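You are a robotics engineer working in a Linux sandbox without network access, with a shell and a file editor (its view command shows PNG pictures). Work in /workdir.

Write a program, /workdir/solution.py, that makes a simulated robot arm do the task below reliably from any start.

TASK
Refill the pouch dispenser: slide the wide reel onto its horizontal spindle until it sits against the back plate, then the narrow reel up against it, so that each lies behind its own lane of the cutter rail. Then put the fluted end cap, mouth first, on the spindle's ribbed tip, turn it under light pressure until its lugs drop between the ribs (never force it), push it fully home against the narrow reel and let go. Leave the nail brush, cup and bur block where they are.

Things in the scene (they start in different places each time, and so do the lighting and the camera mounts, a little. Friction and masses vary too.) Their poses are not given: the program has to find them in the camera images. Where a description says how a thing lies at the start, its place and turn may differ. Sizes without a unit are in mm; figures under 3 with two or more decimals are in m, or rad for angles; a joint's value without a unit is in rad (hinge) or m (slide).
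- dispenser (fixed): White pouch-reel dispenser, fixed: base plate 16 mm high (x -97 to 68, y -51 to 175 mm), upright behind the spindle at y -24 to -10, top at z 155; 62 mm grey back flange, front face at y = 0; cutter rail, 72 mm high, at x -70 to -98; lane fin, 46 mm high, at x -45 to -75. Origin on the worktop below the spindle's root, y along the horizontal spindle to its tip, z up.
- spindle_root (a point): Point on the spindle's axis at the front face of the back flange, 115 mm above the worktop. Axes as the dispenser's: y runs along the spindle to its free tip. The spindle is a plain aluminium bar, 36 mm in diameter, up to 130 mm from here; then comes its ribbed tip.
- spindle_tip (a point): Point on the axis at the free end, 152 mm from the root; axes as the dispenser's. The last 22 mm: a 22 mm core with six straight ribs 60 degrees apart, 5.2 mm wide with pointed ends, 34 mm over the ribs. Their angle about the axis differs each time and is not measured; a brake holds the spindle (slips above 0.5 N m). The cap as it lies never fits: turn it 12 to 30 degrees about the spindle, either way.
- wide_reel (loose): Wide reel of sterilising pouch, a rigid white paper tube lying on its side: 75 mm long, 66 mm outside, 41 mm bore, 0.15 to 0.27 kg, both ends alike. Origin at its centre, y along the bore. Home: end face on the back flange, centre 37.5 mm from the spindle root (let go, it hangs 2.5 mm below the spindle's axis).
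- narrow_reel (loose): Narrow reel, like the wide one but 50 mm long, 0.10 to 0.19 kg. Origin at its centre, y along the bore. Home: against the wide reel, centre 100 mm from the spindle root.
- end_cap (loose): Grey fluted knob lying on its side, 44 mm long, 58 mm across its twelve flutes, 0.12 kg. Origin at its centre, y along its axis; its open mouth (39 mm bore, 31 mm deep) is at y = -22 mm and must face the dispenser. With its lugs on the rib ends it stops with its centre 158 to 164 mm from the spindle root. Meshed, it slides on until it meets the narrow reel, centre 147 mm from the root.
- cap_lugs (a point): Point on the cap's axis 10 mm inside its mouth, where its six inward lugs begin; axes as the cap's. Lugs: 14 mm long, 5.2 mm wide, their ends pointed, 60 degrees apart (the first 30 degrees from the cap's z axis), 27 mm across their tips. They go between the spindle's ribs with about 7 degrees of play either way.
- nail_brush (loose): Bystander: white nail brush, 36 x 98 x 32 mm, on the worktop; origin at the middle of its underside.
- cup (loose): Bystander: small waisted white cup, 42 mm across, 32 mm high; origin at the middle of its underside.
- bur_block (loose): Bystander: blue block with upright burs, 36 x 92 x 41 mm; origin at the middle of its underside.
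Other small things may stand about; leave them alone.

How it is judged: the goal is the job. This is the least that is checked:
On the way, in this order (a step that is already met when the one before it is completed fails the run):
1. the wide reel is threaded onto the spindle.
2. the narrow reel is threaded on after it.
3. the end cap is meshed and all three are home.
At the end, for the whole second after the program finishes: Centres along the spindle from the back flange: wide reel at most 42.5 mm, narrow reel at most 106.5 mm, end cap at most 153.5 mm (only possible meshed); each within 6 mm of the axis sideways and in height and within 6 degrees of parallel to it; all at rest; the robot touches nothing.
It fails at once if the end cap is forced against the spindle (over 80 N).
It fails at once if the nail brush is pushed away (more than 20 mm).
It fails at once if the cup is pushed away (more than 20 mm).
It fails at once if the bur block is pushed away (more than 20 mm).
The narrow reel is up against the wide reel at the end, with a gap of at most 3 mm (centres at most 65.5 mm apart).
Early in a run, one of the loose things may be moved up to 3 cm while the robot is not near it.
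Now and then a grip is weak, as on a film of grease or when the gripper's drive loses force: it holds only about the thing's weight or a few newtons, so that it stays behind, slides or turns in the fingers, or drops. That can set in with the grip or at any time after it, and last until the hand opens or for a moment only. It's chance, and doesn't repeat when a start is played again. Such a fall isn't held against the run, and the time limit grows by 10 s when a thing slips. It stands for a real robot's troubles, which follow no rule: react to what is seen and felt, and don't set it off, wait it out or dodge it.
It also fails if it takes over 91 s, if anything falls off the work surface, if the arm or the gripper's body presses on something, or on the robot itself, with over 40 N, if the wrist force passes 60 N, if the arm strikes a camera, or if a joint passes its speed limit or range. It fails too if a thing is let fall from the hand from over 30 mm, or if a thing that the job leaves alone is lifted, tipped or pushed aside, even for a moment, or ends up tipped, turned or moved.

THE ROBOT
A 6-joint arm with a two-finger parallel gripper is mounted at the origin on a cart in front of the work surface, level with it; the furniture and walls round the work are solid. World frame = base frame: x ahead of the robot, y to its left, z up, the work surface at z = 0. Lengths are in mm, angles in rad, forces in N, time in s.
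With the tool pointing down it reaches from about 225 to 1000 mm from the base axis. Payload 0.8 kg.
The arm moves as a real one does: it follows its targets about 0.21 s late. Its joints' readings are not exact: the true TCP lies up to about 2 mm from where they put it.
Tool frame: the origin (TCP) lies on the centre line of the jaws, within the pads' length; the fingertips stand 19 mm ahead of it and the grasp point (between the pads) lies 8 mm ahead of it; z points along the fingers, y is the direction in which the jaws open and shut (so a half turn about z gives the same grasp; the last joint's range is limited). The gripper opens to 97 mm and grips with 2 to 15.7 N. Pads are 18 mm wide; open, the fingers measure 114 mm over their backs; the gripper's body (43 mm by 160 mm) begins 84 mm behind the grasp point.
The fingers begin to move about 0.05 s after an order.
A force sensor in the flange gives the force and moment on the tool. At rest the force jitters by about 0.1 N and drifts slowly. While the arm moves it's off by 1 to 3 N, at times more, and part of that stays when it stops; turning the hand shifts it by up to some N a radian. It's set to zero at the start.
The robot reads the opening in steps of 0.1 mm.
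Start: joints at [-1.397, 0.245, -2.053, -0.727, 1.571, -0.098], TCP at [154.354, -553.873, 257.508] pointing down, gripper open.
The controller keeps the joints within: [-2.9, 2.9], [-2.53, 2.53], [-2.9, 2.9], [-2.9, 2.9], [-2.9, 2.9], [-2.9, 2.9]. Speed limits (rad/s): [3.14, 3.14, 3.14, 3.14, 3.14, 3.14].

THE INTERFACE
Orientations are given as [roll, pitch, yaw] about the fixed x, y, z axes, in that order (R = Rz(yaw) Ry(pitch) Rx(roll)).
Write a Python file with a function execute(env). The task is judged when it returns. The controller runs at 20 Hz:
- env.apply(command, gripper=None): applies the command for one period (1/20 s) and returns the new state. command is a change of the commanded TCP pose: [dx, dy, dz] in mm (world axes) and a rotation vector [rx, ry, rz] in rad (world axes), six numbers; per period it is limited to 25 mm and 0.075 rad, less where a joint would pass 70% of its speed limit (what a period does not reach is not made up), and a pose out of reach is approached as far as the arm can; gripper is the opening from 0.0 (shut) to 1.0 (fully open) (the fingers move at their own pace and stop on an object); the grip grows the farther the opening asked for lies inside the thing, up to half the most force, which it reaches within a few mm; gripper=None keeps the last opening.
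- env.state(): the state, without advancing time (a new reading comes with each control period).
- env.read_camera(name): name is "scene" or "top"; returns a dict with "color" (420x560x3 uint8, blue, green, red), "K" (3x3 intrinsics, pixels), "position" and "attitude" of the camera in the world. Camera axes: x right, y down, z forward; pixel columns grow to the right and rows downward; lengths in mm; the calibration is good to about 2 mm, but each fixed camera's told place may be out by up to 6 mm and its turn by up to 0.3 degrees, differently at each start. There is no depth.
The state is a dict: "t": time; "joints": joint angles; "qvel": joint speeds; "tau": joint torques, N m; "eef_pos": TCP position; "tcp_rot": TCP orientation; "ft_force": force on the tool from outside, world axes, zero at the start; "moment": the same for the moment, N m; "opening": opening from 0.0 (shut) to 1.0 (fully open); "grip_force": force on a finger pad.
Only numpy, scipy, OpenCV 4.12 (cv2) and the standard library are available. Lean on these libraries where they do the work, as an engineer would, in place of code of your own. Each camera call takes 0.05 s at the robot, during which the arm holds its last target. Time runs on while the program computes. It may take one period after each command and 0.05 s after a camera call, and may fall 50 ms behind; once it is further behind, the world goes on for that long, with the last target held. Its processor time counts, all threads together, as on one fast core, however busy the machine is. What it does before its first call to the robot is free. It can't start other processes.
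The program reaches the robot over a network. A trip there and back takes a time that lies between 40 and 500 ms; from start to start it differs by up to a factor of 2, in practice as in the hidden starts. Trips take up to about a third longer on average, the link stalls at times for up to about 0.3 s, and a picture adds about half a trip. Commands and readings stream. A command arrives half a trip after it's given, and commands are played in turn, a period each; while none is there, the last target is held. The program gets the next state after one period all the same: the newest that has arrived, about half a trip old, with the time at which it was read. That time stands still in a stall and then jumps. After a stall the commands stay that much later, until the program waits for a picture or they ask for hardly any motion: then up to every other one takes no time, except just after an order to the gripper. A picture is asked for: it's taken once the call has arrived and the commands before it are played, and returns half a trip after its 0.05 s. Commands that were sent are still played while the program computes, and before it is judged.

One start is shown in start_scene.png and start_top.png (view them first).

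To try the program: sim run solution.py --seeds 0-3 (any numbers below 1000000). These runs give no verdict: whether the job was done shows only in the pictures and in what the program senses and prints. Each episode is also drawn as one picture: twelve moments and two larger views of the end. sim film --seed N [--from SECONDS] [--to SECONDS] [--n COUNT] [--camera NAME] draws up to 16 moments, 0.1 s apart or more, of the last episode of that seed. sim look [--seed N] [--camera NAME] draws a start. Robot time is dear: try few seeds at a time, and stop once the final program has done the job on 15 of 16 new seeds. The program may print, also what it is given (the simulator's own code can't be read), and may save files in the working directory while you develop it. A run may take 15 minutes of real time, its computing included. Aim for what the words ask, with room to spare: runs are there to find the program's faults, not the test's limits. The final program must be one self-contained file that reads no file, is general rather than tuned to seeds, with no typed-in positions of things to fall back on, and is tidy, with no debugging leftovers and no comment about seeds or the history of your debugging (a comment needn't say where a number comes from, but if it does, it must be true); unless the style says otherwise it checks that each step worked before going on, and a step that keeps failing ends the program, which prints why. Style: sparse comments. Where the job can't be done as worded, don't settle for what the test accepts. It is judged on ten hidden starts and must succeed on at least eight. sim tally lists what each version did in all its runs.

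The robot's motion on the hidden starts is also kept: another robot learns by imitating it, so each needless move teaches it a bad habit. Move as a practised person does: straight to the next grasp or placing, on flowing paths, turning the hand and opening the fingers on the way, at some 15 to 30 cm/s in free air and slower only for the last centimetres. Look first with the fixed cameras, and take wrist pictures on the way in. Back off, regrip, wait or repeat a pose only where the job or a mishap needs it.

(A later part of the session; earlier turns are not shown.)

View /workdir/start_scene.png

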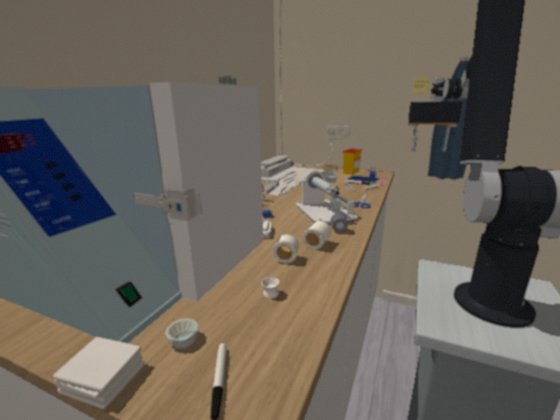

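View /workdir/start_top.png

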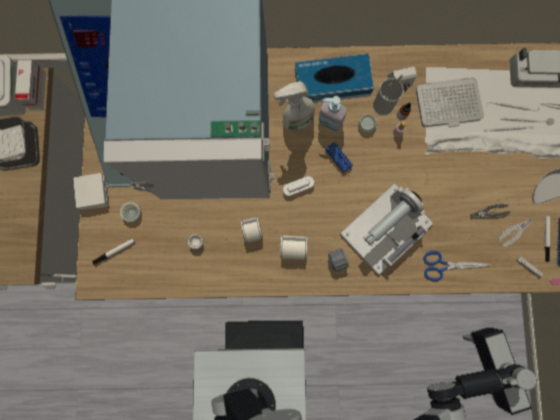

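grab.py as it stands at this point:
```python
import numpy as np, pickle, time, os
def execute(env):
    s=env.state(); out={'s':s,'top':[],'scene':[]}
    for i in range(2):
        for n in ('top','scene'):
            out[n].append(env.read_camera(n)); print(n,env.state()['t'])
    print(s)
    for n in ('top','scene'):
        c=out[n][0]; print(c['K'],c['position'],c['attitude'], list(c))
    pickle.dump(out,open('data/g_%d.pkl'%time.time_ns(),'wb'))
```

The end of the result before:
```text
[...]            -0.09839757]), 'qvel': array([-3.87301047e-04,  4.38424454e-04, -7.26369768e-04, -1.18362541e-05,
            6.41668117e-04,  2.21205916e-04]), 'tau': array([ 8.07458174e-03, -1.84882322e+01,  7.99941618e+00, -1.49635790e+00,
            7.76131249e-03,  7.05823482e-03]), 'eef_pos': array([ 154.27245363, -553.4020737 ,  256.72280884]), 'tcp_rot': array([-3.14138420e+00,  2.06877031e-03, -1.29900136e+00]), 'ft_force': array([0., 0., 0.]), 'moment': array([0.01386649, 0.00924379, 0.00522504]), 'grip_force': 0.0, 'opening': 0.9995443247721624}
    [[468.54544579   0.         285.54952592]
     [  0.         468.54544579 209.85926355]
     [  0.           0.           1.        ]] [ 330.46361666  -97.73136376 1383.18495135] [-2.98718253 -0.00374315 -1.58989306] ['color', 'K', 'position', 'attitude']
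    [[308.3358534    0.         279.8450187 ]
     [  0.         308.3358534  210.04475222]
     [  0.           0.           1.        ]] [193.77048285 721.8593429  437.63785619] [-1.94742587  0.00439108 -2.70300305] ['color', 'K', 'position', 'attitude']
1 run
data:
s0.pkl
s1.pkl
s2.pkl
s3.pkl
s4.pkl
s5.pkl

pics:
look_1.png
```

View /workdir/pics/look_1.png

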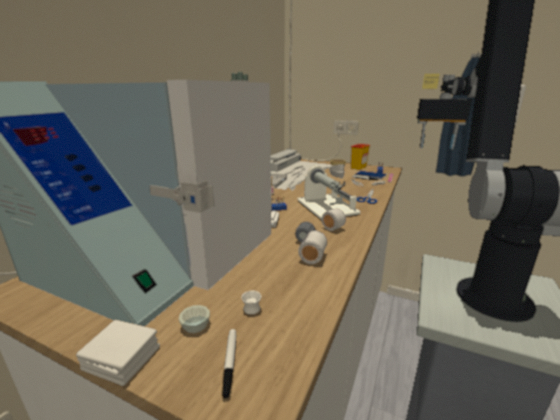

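```bash
cd /workdir; for s in 6 7 8 9 10 11 12 13 14 15; do sim run grab.py --seeds $s > /tmp/o$s; mv data/g_* data/s$s.pkl; done; cat > mont.py <<'E'
import pickle,cv2,numpy as np
for n,crop,f in (('top',(130,310,170,470),1.65),('scene',(150,310,220,420),2.4)):
    ims=[]
    for s in range(16):
        d=pickle.load(open(f'data/s{s}.pkl','rb'))
        a=d[n][0]['color'][crop[0]:crop[1],crop[2]:crop[3]]
        a=cv2.resize(a,None,fx=f,fy=f,interpolation=cv2.INTER_CUBIC);cv2.putText(a,str(s),(5,20),0,.7,(0,0,255),2);ims.append(a)
        if n=='top':print(s,d['top'][0]['position'].round(),d['scene'][0]['position'].round(),d['top'][0]['attitude'].round(3),np.std(d[n][0]['color'].astype(float)-d[n][1]['color']))
    cv2.imwrite(f'/tmp/m_{n}.png',np.vstack([np.hstack(ims[i:i+4]) for i in range(0,16,4)]))
E
python3 mont.py; grep -h "top 0" /tmp/o*
```

View /tmp/m_top.png

View /tmp/m_scene.png

```text
0 [ 331.  -87. 1388.] [178. 703. 435.] [-2.963e+00 -2.000e-03 -1.568e+00] 1.2627341917961674
1 [ 330.  -98. 1383.] [194. 722. 438.] [-2.987 -0.004 -1.59 ] 1.3147369979060557
2 [ 317. -105. 1412.] [173. 703. 444.] [-2.967  0.008 -1.6  ] 1.3044720310075029
3 [ 332. -106. 1407.] [182. 715. 448.] [-2.98   0.005 -1.583] 1.2894549764339878
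4 [ 333. -100. 1380.] [189. 726. 459.] [-2.961 -0.003 -1.603] 1.2986047281766107
5 [ 307.  -99. 1410.] [185. 731. 436.] [-2.955e+00 -1.000e-03 -1.590e+00] 1.3403482314812694
6 [ 315. -118. 1411.] [195. 731. 460.] [-2.971e+00  1.000e-03 -1.547e+00] 1.3292059040239297
7 [ 332.  -89. 1380.] [164. 710. 432.] [-2.979 -0.025 -1.586] 1.3914929623611734
8 [ 306.  -93. 1402.] [163. 723. 455.] [-2.951 -0.009 -1.599] 1.31310081356867
9 [ 305. -104. 1407.] [174. 736. 436.] [-2.952  0.012 -1.561] 1.3015916837072947
10 [ 320. -103. 1414.] [164. 725. 434.] [-2.969 -0.009 -1.6  ] 1.235218071636233
11 [ 308. -101. 1381.] [165. 727. 456.] [-2.946e+00 -1.000e-03 -1.561e+00] 1.2979312415849296
12 [ 312. -107. 1413.] [194. 719. 451.] [-2.96  -0.005 -1.547] 1.309194635436499
13 [ 331. -113. 1390.] [182. 721. 437.] [-2.982  0.017 -1.59 ] 1.2373240344313403
14 [ 307. -104. 1381.] [183. 719. 434.] [-2.944  0.01  -1.592] 1.2588728362398243
15 [ 311. -115. 1380.] [159. 717. 432.] [-2.957  0.017 -1.576] 1.2411312026926344
    top 0.15
    top 0.6
    top 0.1917
    top 0.6583
    top 0.1917
    top 0.725
    top 0.1667
    top 0.625
    top 0.1583
    top 0.675
    top 0.2083
    top 0.7833
    top 0.175
    top 0.6833
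    top 0.1583
    top 0.5917
    top 0.225
    top 0.5917
    top 0.1833
    top 0.6667
    top 0.1833
    top 0.65
    top 0.1167
    top 0.675
    top 0.175
    top 0.7083
    top 0.1667
    top 0.5667
    top 0.1667
    top 0.55
    top 0.2167
    top 0.725
```

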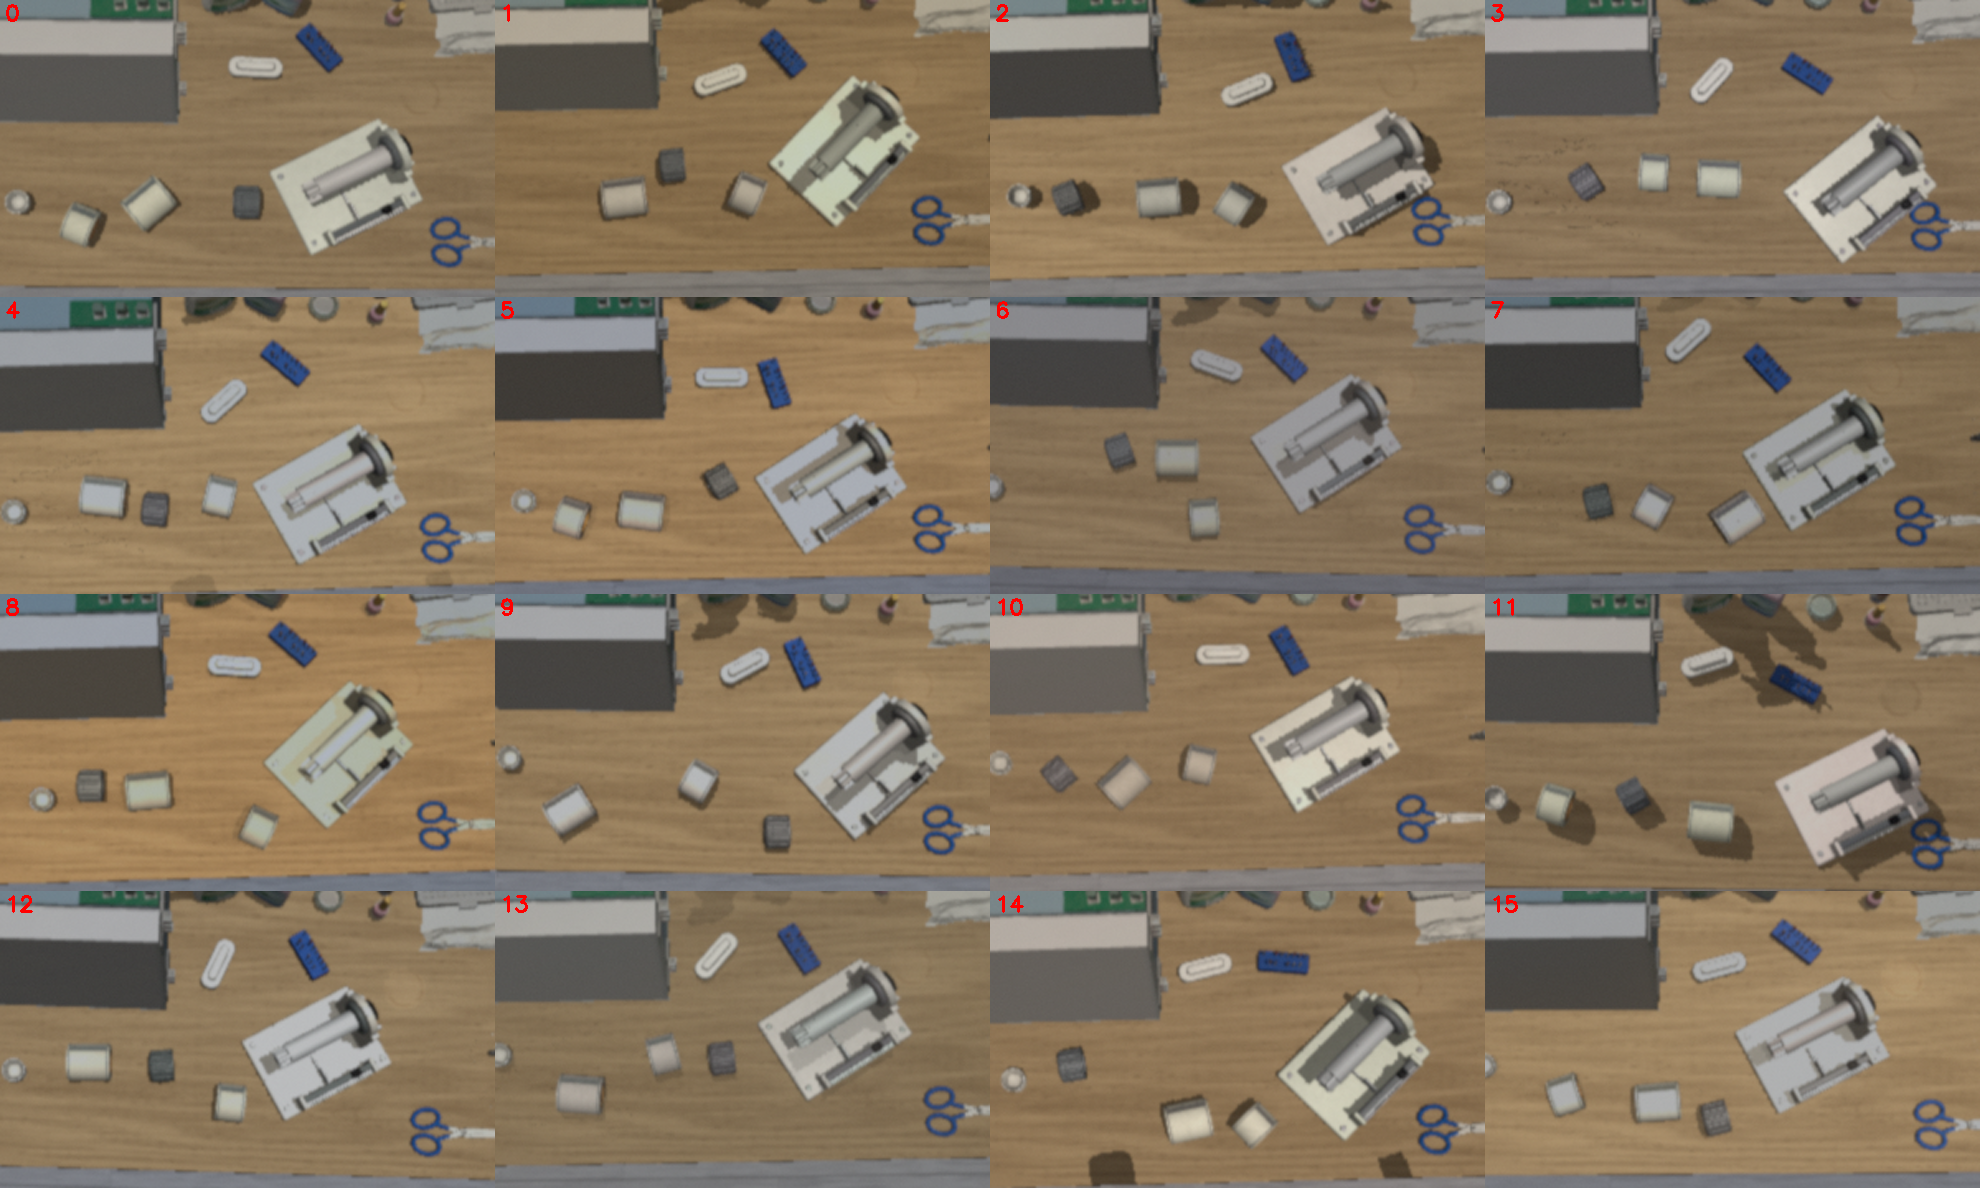

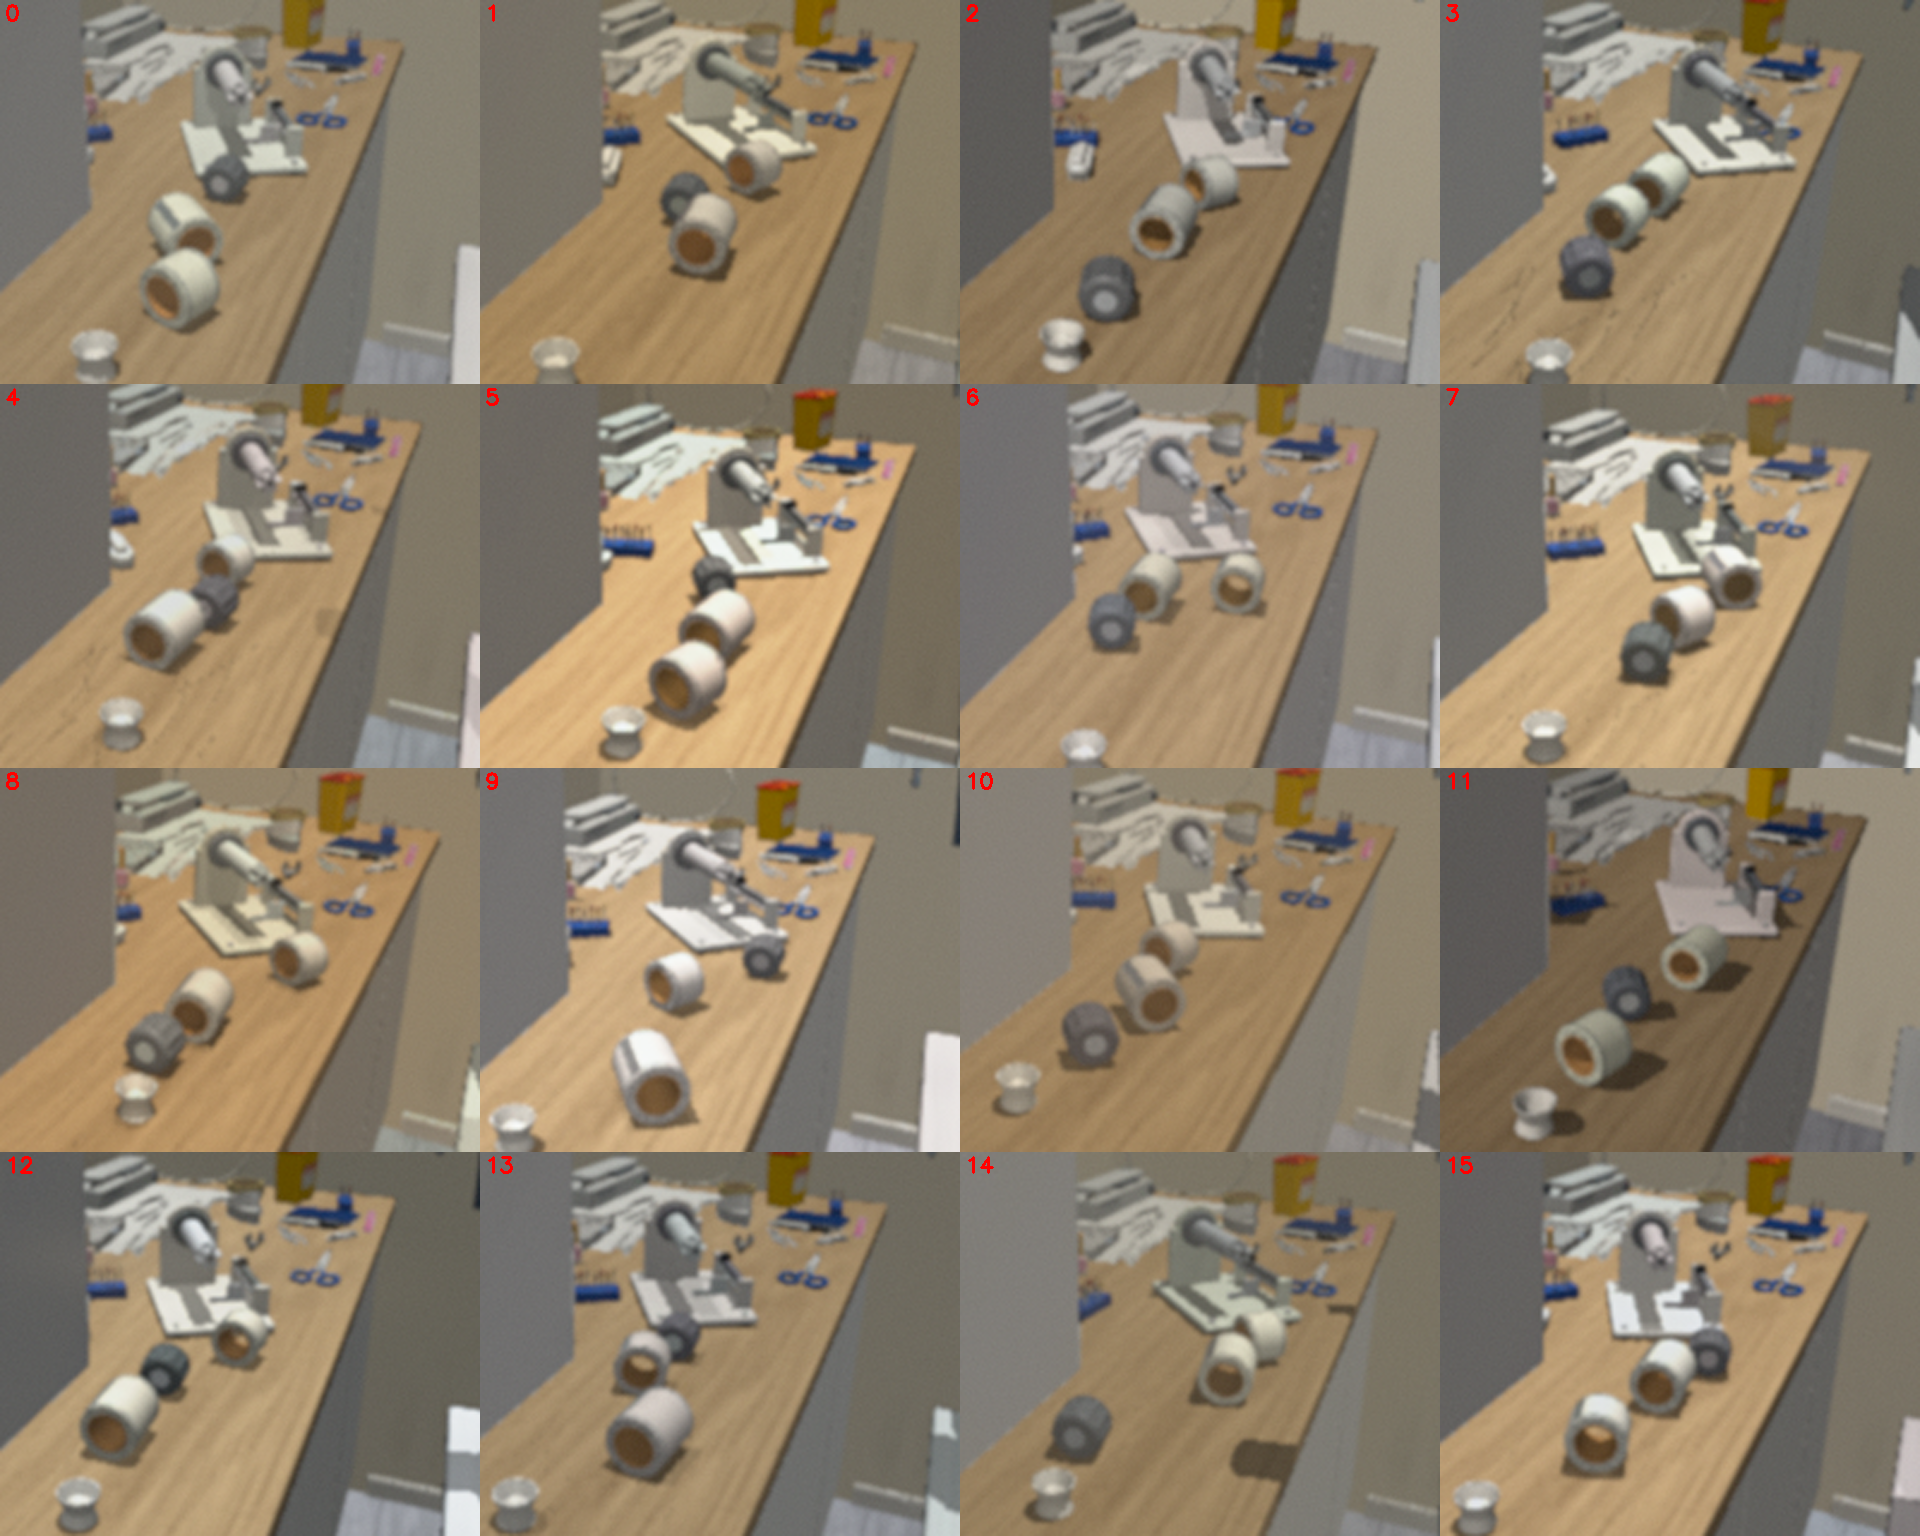

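```bash
cd /workdir; cat > ex1.py <<'E'
import numpy as np, pickle, time
from scipy.spatial.transform import Rotation as Rot
def execute(env):
    s=env.state(); p=s['eef_pos'].copy(); R=Rot.from_euler('xyz',s['tcp_rot']); log=[]; pics=[]
    def snap():
        pics.append((env.read_camera('top'),env.read_camera('scene'),env.state()))
    def go(q,yaw,g=None,roll=0):
        nonlocal p,R
        R1=Rot.from_euler('xyz',[np.pi+np.radians(roll),0,np.radians(yaw)]); d=np.array(q)-p; w=(R1*R.inv()).as_rotvec()
        n=int(max(np.linalg.norm(d)/10,np.linalg.norm(w)/.035,10)); u=np.linspace(0,1,n+1); u=np.diff(u*u*(3-2*u))
        for k in list(u)+[0]*12:
            log.append((p.copy(),env.apply(np.r_[d*k,w*k],g))); p=p+d*k
        R=R1; snap()
    snap()
    go([400,-100,220],-55,.9)
    go([400,-60,115],-55,.68)
    go([400,-60,115],-55,.6,roll=25)
    go([340,60,115],-90,.9)
    go([400,160,115],-125,.9)
    go([420,60,115],-55,.9)
    go([420,0,115],0,.9)
    pickle.dump((log,pics),open('data/ex1.pkl','wb'))
E
sim run ex1.py --seeds 0; python3 -c "
import pickle,cv2,numpy as np
log,pics=pickle.load(open('data/ex1.pkl','rb'))
t=[cv2.resize(p[0]['color'][130:350,150:400],None,fx=2,fy=2,interpolation=2) for p in pics]
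s=[cv2.resize(p[1]['color'][60:280,200:450],None,fx=2,fy=2,interpolation=2) for p in pics]
cv2.imwrite('/tmp/a.png',np.vstack([np.hstack(t[:4]),np.hstack(s[:4]),np.hstack(t[4:]),np.hstack(s[4:])]))
for p in pics: print({k:np.round(v,3) for k,v in p[2].items() if k not in('qvel','tau')})
"; ls pics
```

View /tmp/a.png

```text
seed 0: ran (17.67 s)
  peaks (forces smoothed over 0.04 s; joint_speed as a share of its limit): {'wrist_N': 0.91, 'joint_speed': 0.45}
seed 0 drawn, picture: /workdir/pics/film_17_0.png
1 run
{'t': np.float64(0.367), 'joints': array([-1.397,  0.246, -2.053, -0.726,  1.571, -0.098]), 'eef_pos': array([ 154.273, -553.403,  256.725]), 'tcp_rot': array([-3.141e+00,  2.000e-03, -1.299e+00]), 'ft_force': array([-0.055, -0.232, -0.18 ]), 'moment': array([-0.006, -0.005, -0.003]), 'grip_force': np.float64(0.0), 'opening': np.float64(1.0)}
{'t': np.float64(3.95), 'joints': array([-0.383,  0.021, -2.461, -0.913,  1.57 ,  0.577]), 'eef_pos': array([ 400.034, -100.494,  220.763]), 'tcp_rot': array([ 3.141e+00, -2.000e-03, -9.600e-01]), 'ft_force': array([-3.55 ,  0.289, -0.371]), 'moment': array([0.015, 0.142, 0.031]), 'grip_force': np.float64(0.0), 'opening': np.float64(0.9)}
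{'t': np.float64(5.55), 'joints': array([-0.289,  0.344, -2.582, -1.358,  1.569,  0.671]), 'eef_pos': array([400.285, -60.537, 115.967]), 'tcp_rot': array([-3.141e+00, -2.000e-03, -9.600e-01]), 'ft_force': array([-2.666, -0.11 ,  0.281]), 'moment': array([-0.011,  0.094,  0.028]), 'grip_force': np.float64(0.0), 'opening': np.float64(0.68)}
{'t': np.float64(7.2), 'joints': array([-0.472,  0.552, -2.727, -1.925,  1.952,  0.531]), 'eef_pos': array([400.12 , -60.492, 115.845]), 'tcp_rot': array([-2.705e+00, -2.000e-03, -9.610e-01]), 'ft_force': array([-3.192,  0.971,  1.069]), 'moment': array([-0.083,  0.236,  0.074]), 'grip_force': np.float64(0.0), 'opening': np.float64(0.6)}
{'t': np.float64(9.3), 'joints': array([ 0.01 ,  0.301, -2.724, -1.453,  1.569,  1.581]), 'eef_pos': array([339.96 ,  59.537, 115.701]), 'tcp_rot': array([ 3.141e+00, -2.000e-03, -1.571e+00]), 'ft_force': array([ 1.431, -0.989, -0.097]), 'moment': array([-0.023, -0.044, -0.018]), 'grip_force': np.float64(0.0), 'opening': np.float64(0.9)}
{'t': np.float64(11.183), 'joints': array([ 0.248,  0.366, -2.518, -1.311,  1.569,  2.43 ]), 'eef_pos': array([400.105, 159.398, 115.823]), 'tcp_rot': array([-3.141e+00, -2.000e-03, -2.182e+00]), 'ft_force': array([ 5.091, -3.724, -0.468]), 'moment': array([-0.127, -0.187,  0.014]), 'grip_force': np.float64(0.0), 'opening': np.float64(0.9)}
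{'t': np.float64(13.942), 'joints': array([ 0.008,  0.361, -2.535, -1.326,  1.569,  0.968]), 'eef_pos': array([420.132,  59.606, 115.731]), 'tcp_rot': array([ 3.142e+00, -2.000e-03, -9.600e-01]), 'ft_force': array([-2.997,  0.413, -0.264]), 'moment': array([0.007, 0.089, 0.007]), 'grip_force': np.float64(0.0), 'opening': np.float64(0.9)}
{'t': np.float64(16.325), 'joints': array([-0.136,  0.358, -2.546, -1.335,  1.571, -0.136]), 'eef_pos': array([420.084,  -0.474, 115.782]), 'tcp_rot': array([ 3.141e+00, -2.000e-03,  0.000e+00]), 'ft_force': array([-8.715, -3.371, -0.205]), 'moment': array([-0.132,  0.29 ,  0.078]), 'grip_force': np.float64(0.0), 'opening': np.float64(0.9)}
film_17_0.png
look_1.png
```

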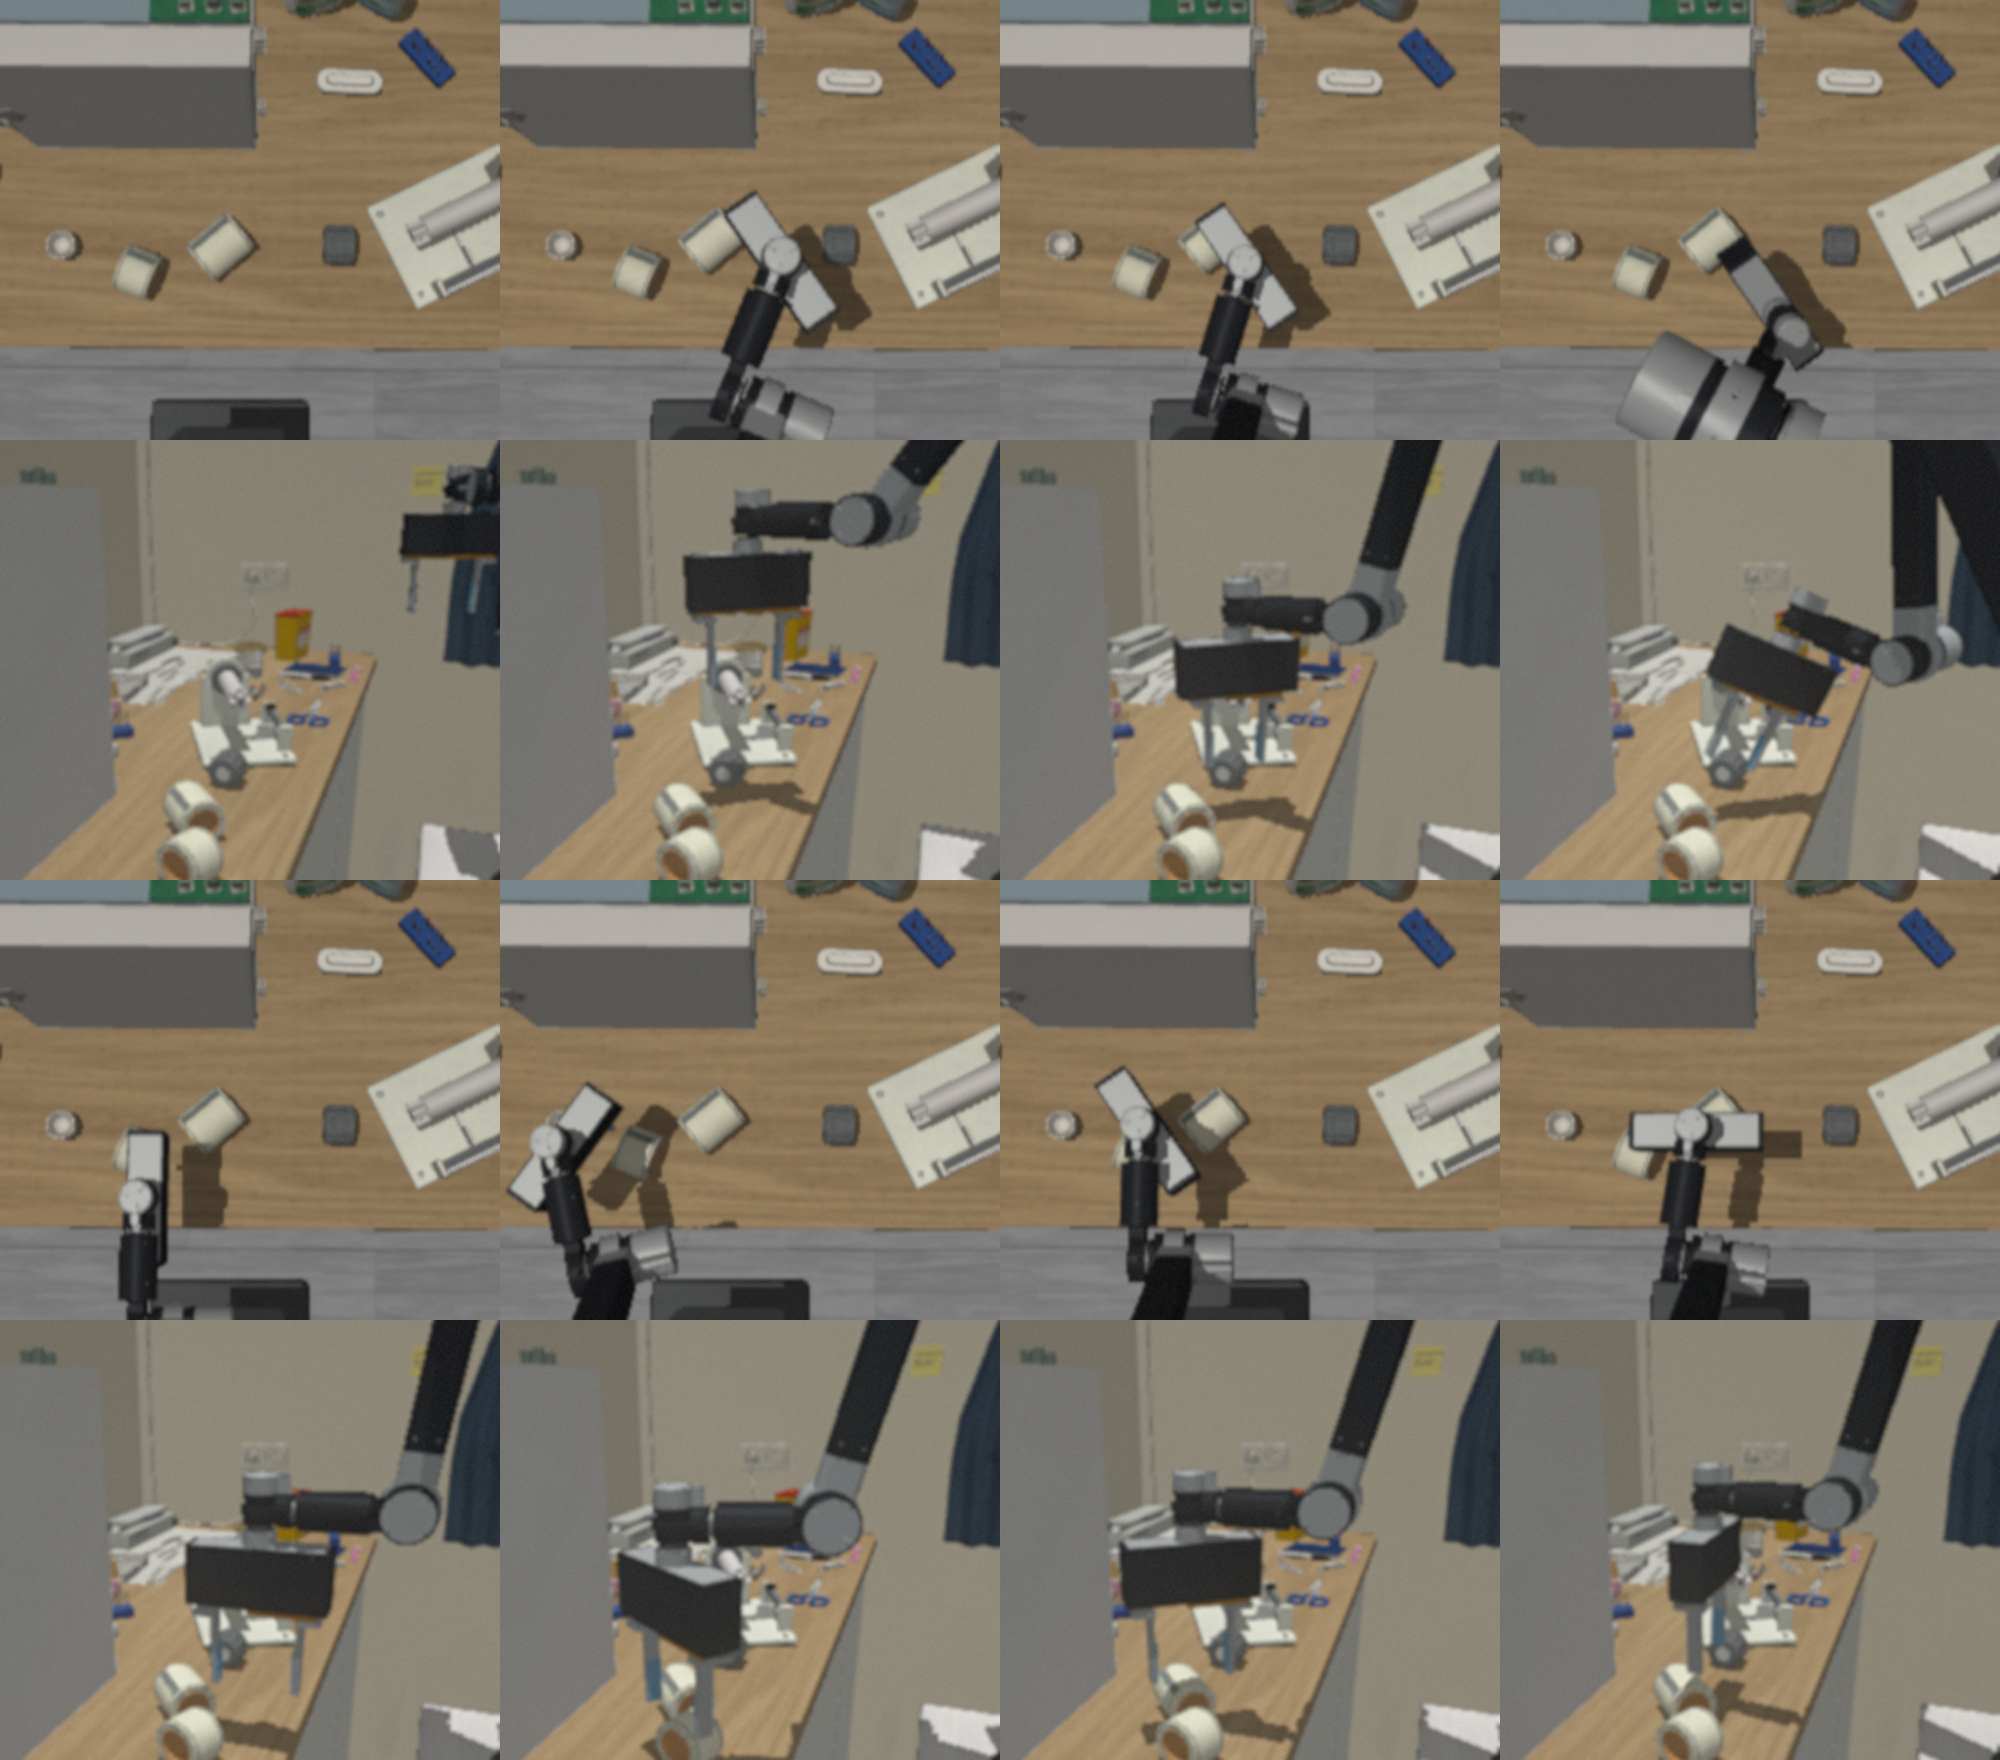

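```bash
cd /workdir; python3 -c "
import pickle,cv2,numpy as np
from scipy.spatial.transform import Rotation as Rot
log,pics=pickle.load(open('data/ex1.pkl','rb'))
out=[]
for i in (1,2,4,5,6,7):
  c,_,s=pics[i]; R=Rot.from_euler('xyz',s['tcp_rot']).as_matrix(); Rc=Rot.from_euler('xyz',c['attitude']).as_matrix()
  X,Y=np.meshgrid(np.arange(-50,50,.3),np.arange(-110,110,.3)); P=np.stack([X,Y,X*0-145],-1)@R.T+s['eef_pos']
  q=(P-c['position'])@Rc@c['K'].T; q=(q[...,:2]/q[...,2:]).astype('f4')
  out.append(cv2.remap(c['color'],q,None,cv2.INTER_CUBIC))
cv2.imwrite('/tmp/a.png',np.hstack(out))
P=np.array([l[0] for l in log]);E=np.array([l[1]['eef_pos'] for l in log]);T=np.array([l[1]['t'] for l in log])
for i in range(0,75,2):print(round(T[i],3),P[i].round(1),E[i].round(1),log[i][1]['ft_force'].round(1),round(log[i][1]['opening'],3))
"
```

View /tmp/a.png

View /workdir/pics/film_17_0.png

```text
0.425 [ 154.3 -553.4  256.7] [ 154.3 -553.4  256.7] [-0.1 -0.   0. ] 1.0
0.508 [ 155.4 -551.4  256.6] [ 154.3 -553.4  256.7] [-0.   0.  -0.2] 1.0
0.625 [ 158.6 -545.5  256.1] [ 154.3 -553.4  256.7] [-0.1 -0.  -0.1] 0.929
0.717 [ 163.7 -536.1  255.3] [ 154.3 -553.4  257.1] [-0.4 -0.3 -0.2] 0.904
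0.808 [ 170.5 -523.4  254.3] [ 155.7 -550.9  257.7] [-0.9 -0.6 -0.1] 0.9
0.908 [ 178.9 -507.9  253. ] [ 159.1 -544.1  257. ] [-0.5 -0.5 -0.9] 0.9
1.033 [ 188.7 -489.9  251.6] [ 165.1 -533.6  256. ] [-0.3  0.4  0.6] 0.9
1.108 [ 199.7 -469.7  249.9] [ 170.2 -524.7  255.2] [-0.4  0.2 -0.8] 0.9
1.225 [ 211.7 -447.5  248.2] [ 179.9 -507.3  253.8] [-0.2 -0.4 -0.2] 0.9
1.308 [ 224.5 -423.8  246.2] [ 188.  -492.7  252.7] [-2.5  0.5 -0.7] 0.9
1.408 [ 238.  -398.9  244.2] [ 198.7 -473.2  251.2] [-1.   1.2 -0.8] 0.9
1.525 [ 252.  -373.1  242.1] [ 212.6 -448.1  249.2] [-1.7  0.5  0.4] 0.9
1.6 [ 266.3 -346.7  240. ] [ 222.1 -430.7  247.9] [-0.9  1.4 -0.2] 0.9
1.725 [ 280.7 -320.   237.8] [ 238.8 -400.2  245.4] [-0.7  1.1 -0.8] 0.9
1.833 [ 295.1 -293.5  235.7] [ 253.9 -372.5  243.2] [-1.6  0.5 -0.3] 0.9
1.933 [ 309.3 -267.3  233.6] [ 268.1 -346.3  241.1] [-0.3  0.3  0.5] 0.9
2.017 [ 323.1 -241.9  231.5] [ 280.  -324.3  239.3] [-1.7  0.1 -0. ] 0.9
2.133 [ 336.3 -217.5  229.5] [ 296.6 -293.6  236.8] [-2.2  0.5  0.3] 0.9
2.225 [ 348.7 -194.6  227.7] [ 309.4 -269.9  234.9] [-2.9 -0.3  0.3] 0.9
2.317 [ 360.2 -173.4  225.9] [ 321.9 -246.7  233. ] [-2.6  1.4  1.4] 0.9
2.433 [ 370.6 -154.2  224.4] [ 337.  -218.5  230.7] [-1.8  0.6 -1.1] 0.9
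2.533 [ 379.7 -137.4  223. ] [ 349.1 -195.8  229.5] [-5.  -0.1  0.2] 0.9
2.625 [ 387.4 -123.3  221.9] [ 359.4 -176.5  229.6] [-2.3 -0.4 -0.6] 0.9
2.708 [ 393.4 -112.2  221. ] [ 368.  -160.3  229.4] [-2.6  0.9 -1.3] 0.9
2.825 [ 397.5 -104.5  220.4] [ 377.4 -139.8  227.1] [-2.9  0.6  0.3] 0.9
2.933 [ 399.7 -100.5  220. ] [ 383.7 -123.8  224.4] [-2.1  1.  -0.1] 0.9
3.008 [ 400. -100.  220.] [ 386.9 -114.8  222.6] [-4.2 -0.7 -0.3] 0.9
3.133 [ 400. -100.  220.] [ 393.2 -105.5  221.6] [-3.  -0.1 -0.6] 0.9
3.217 [ 400. -100.  220.] [ 396.3 -102.7  221.3] [-2.9 -0.3  0.3] 0.9
3.308 [ 400. -100.  220.] [ 398.1 -101.3  221. ] [-2.8 -0.1 -0.5] 0.9
3.425 [ 400. -100.  220.] [ 399.1 -100.7  220.8] [-3.4 -0.1 -0.2] 0.9
3.525 [ 400. -100.  220.] [ 399.6 -100.6  220.7] [-3.4  0.4 -0.3] 0.9
4.067 [400.  -99.1 217.6] [ 400.1 -100.5  220.8] [-3.6  0.4  0. ] 0.9
4.167 [400.  -92.7 200.8] [ 400.2 -100.5  220.8] [-3.9  0.1 -0.4] 0.866
4.267 [400.  -82.7 174.6] [ 403.1 -100.3  220.1] [-2.6 -0.7  0.4] 0.736
4.367 [400.  -72.  146.6] [406.  -97.2 211.1] [-3.8  0.1 -0.2] 0.686
4.467 [400.  -63.5 124.2] [406.7 -90.5 192.9] [-2.8  1.  -0.4] 0.681
4.567 [400. -60. 115.] [407.  -81.8 169. ] [-1.9  0.4 -0.8] 0.68
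```

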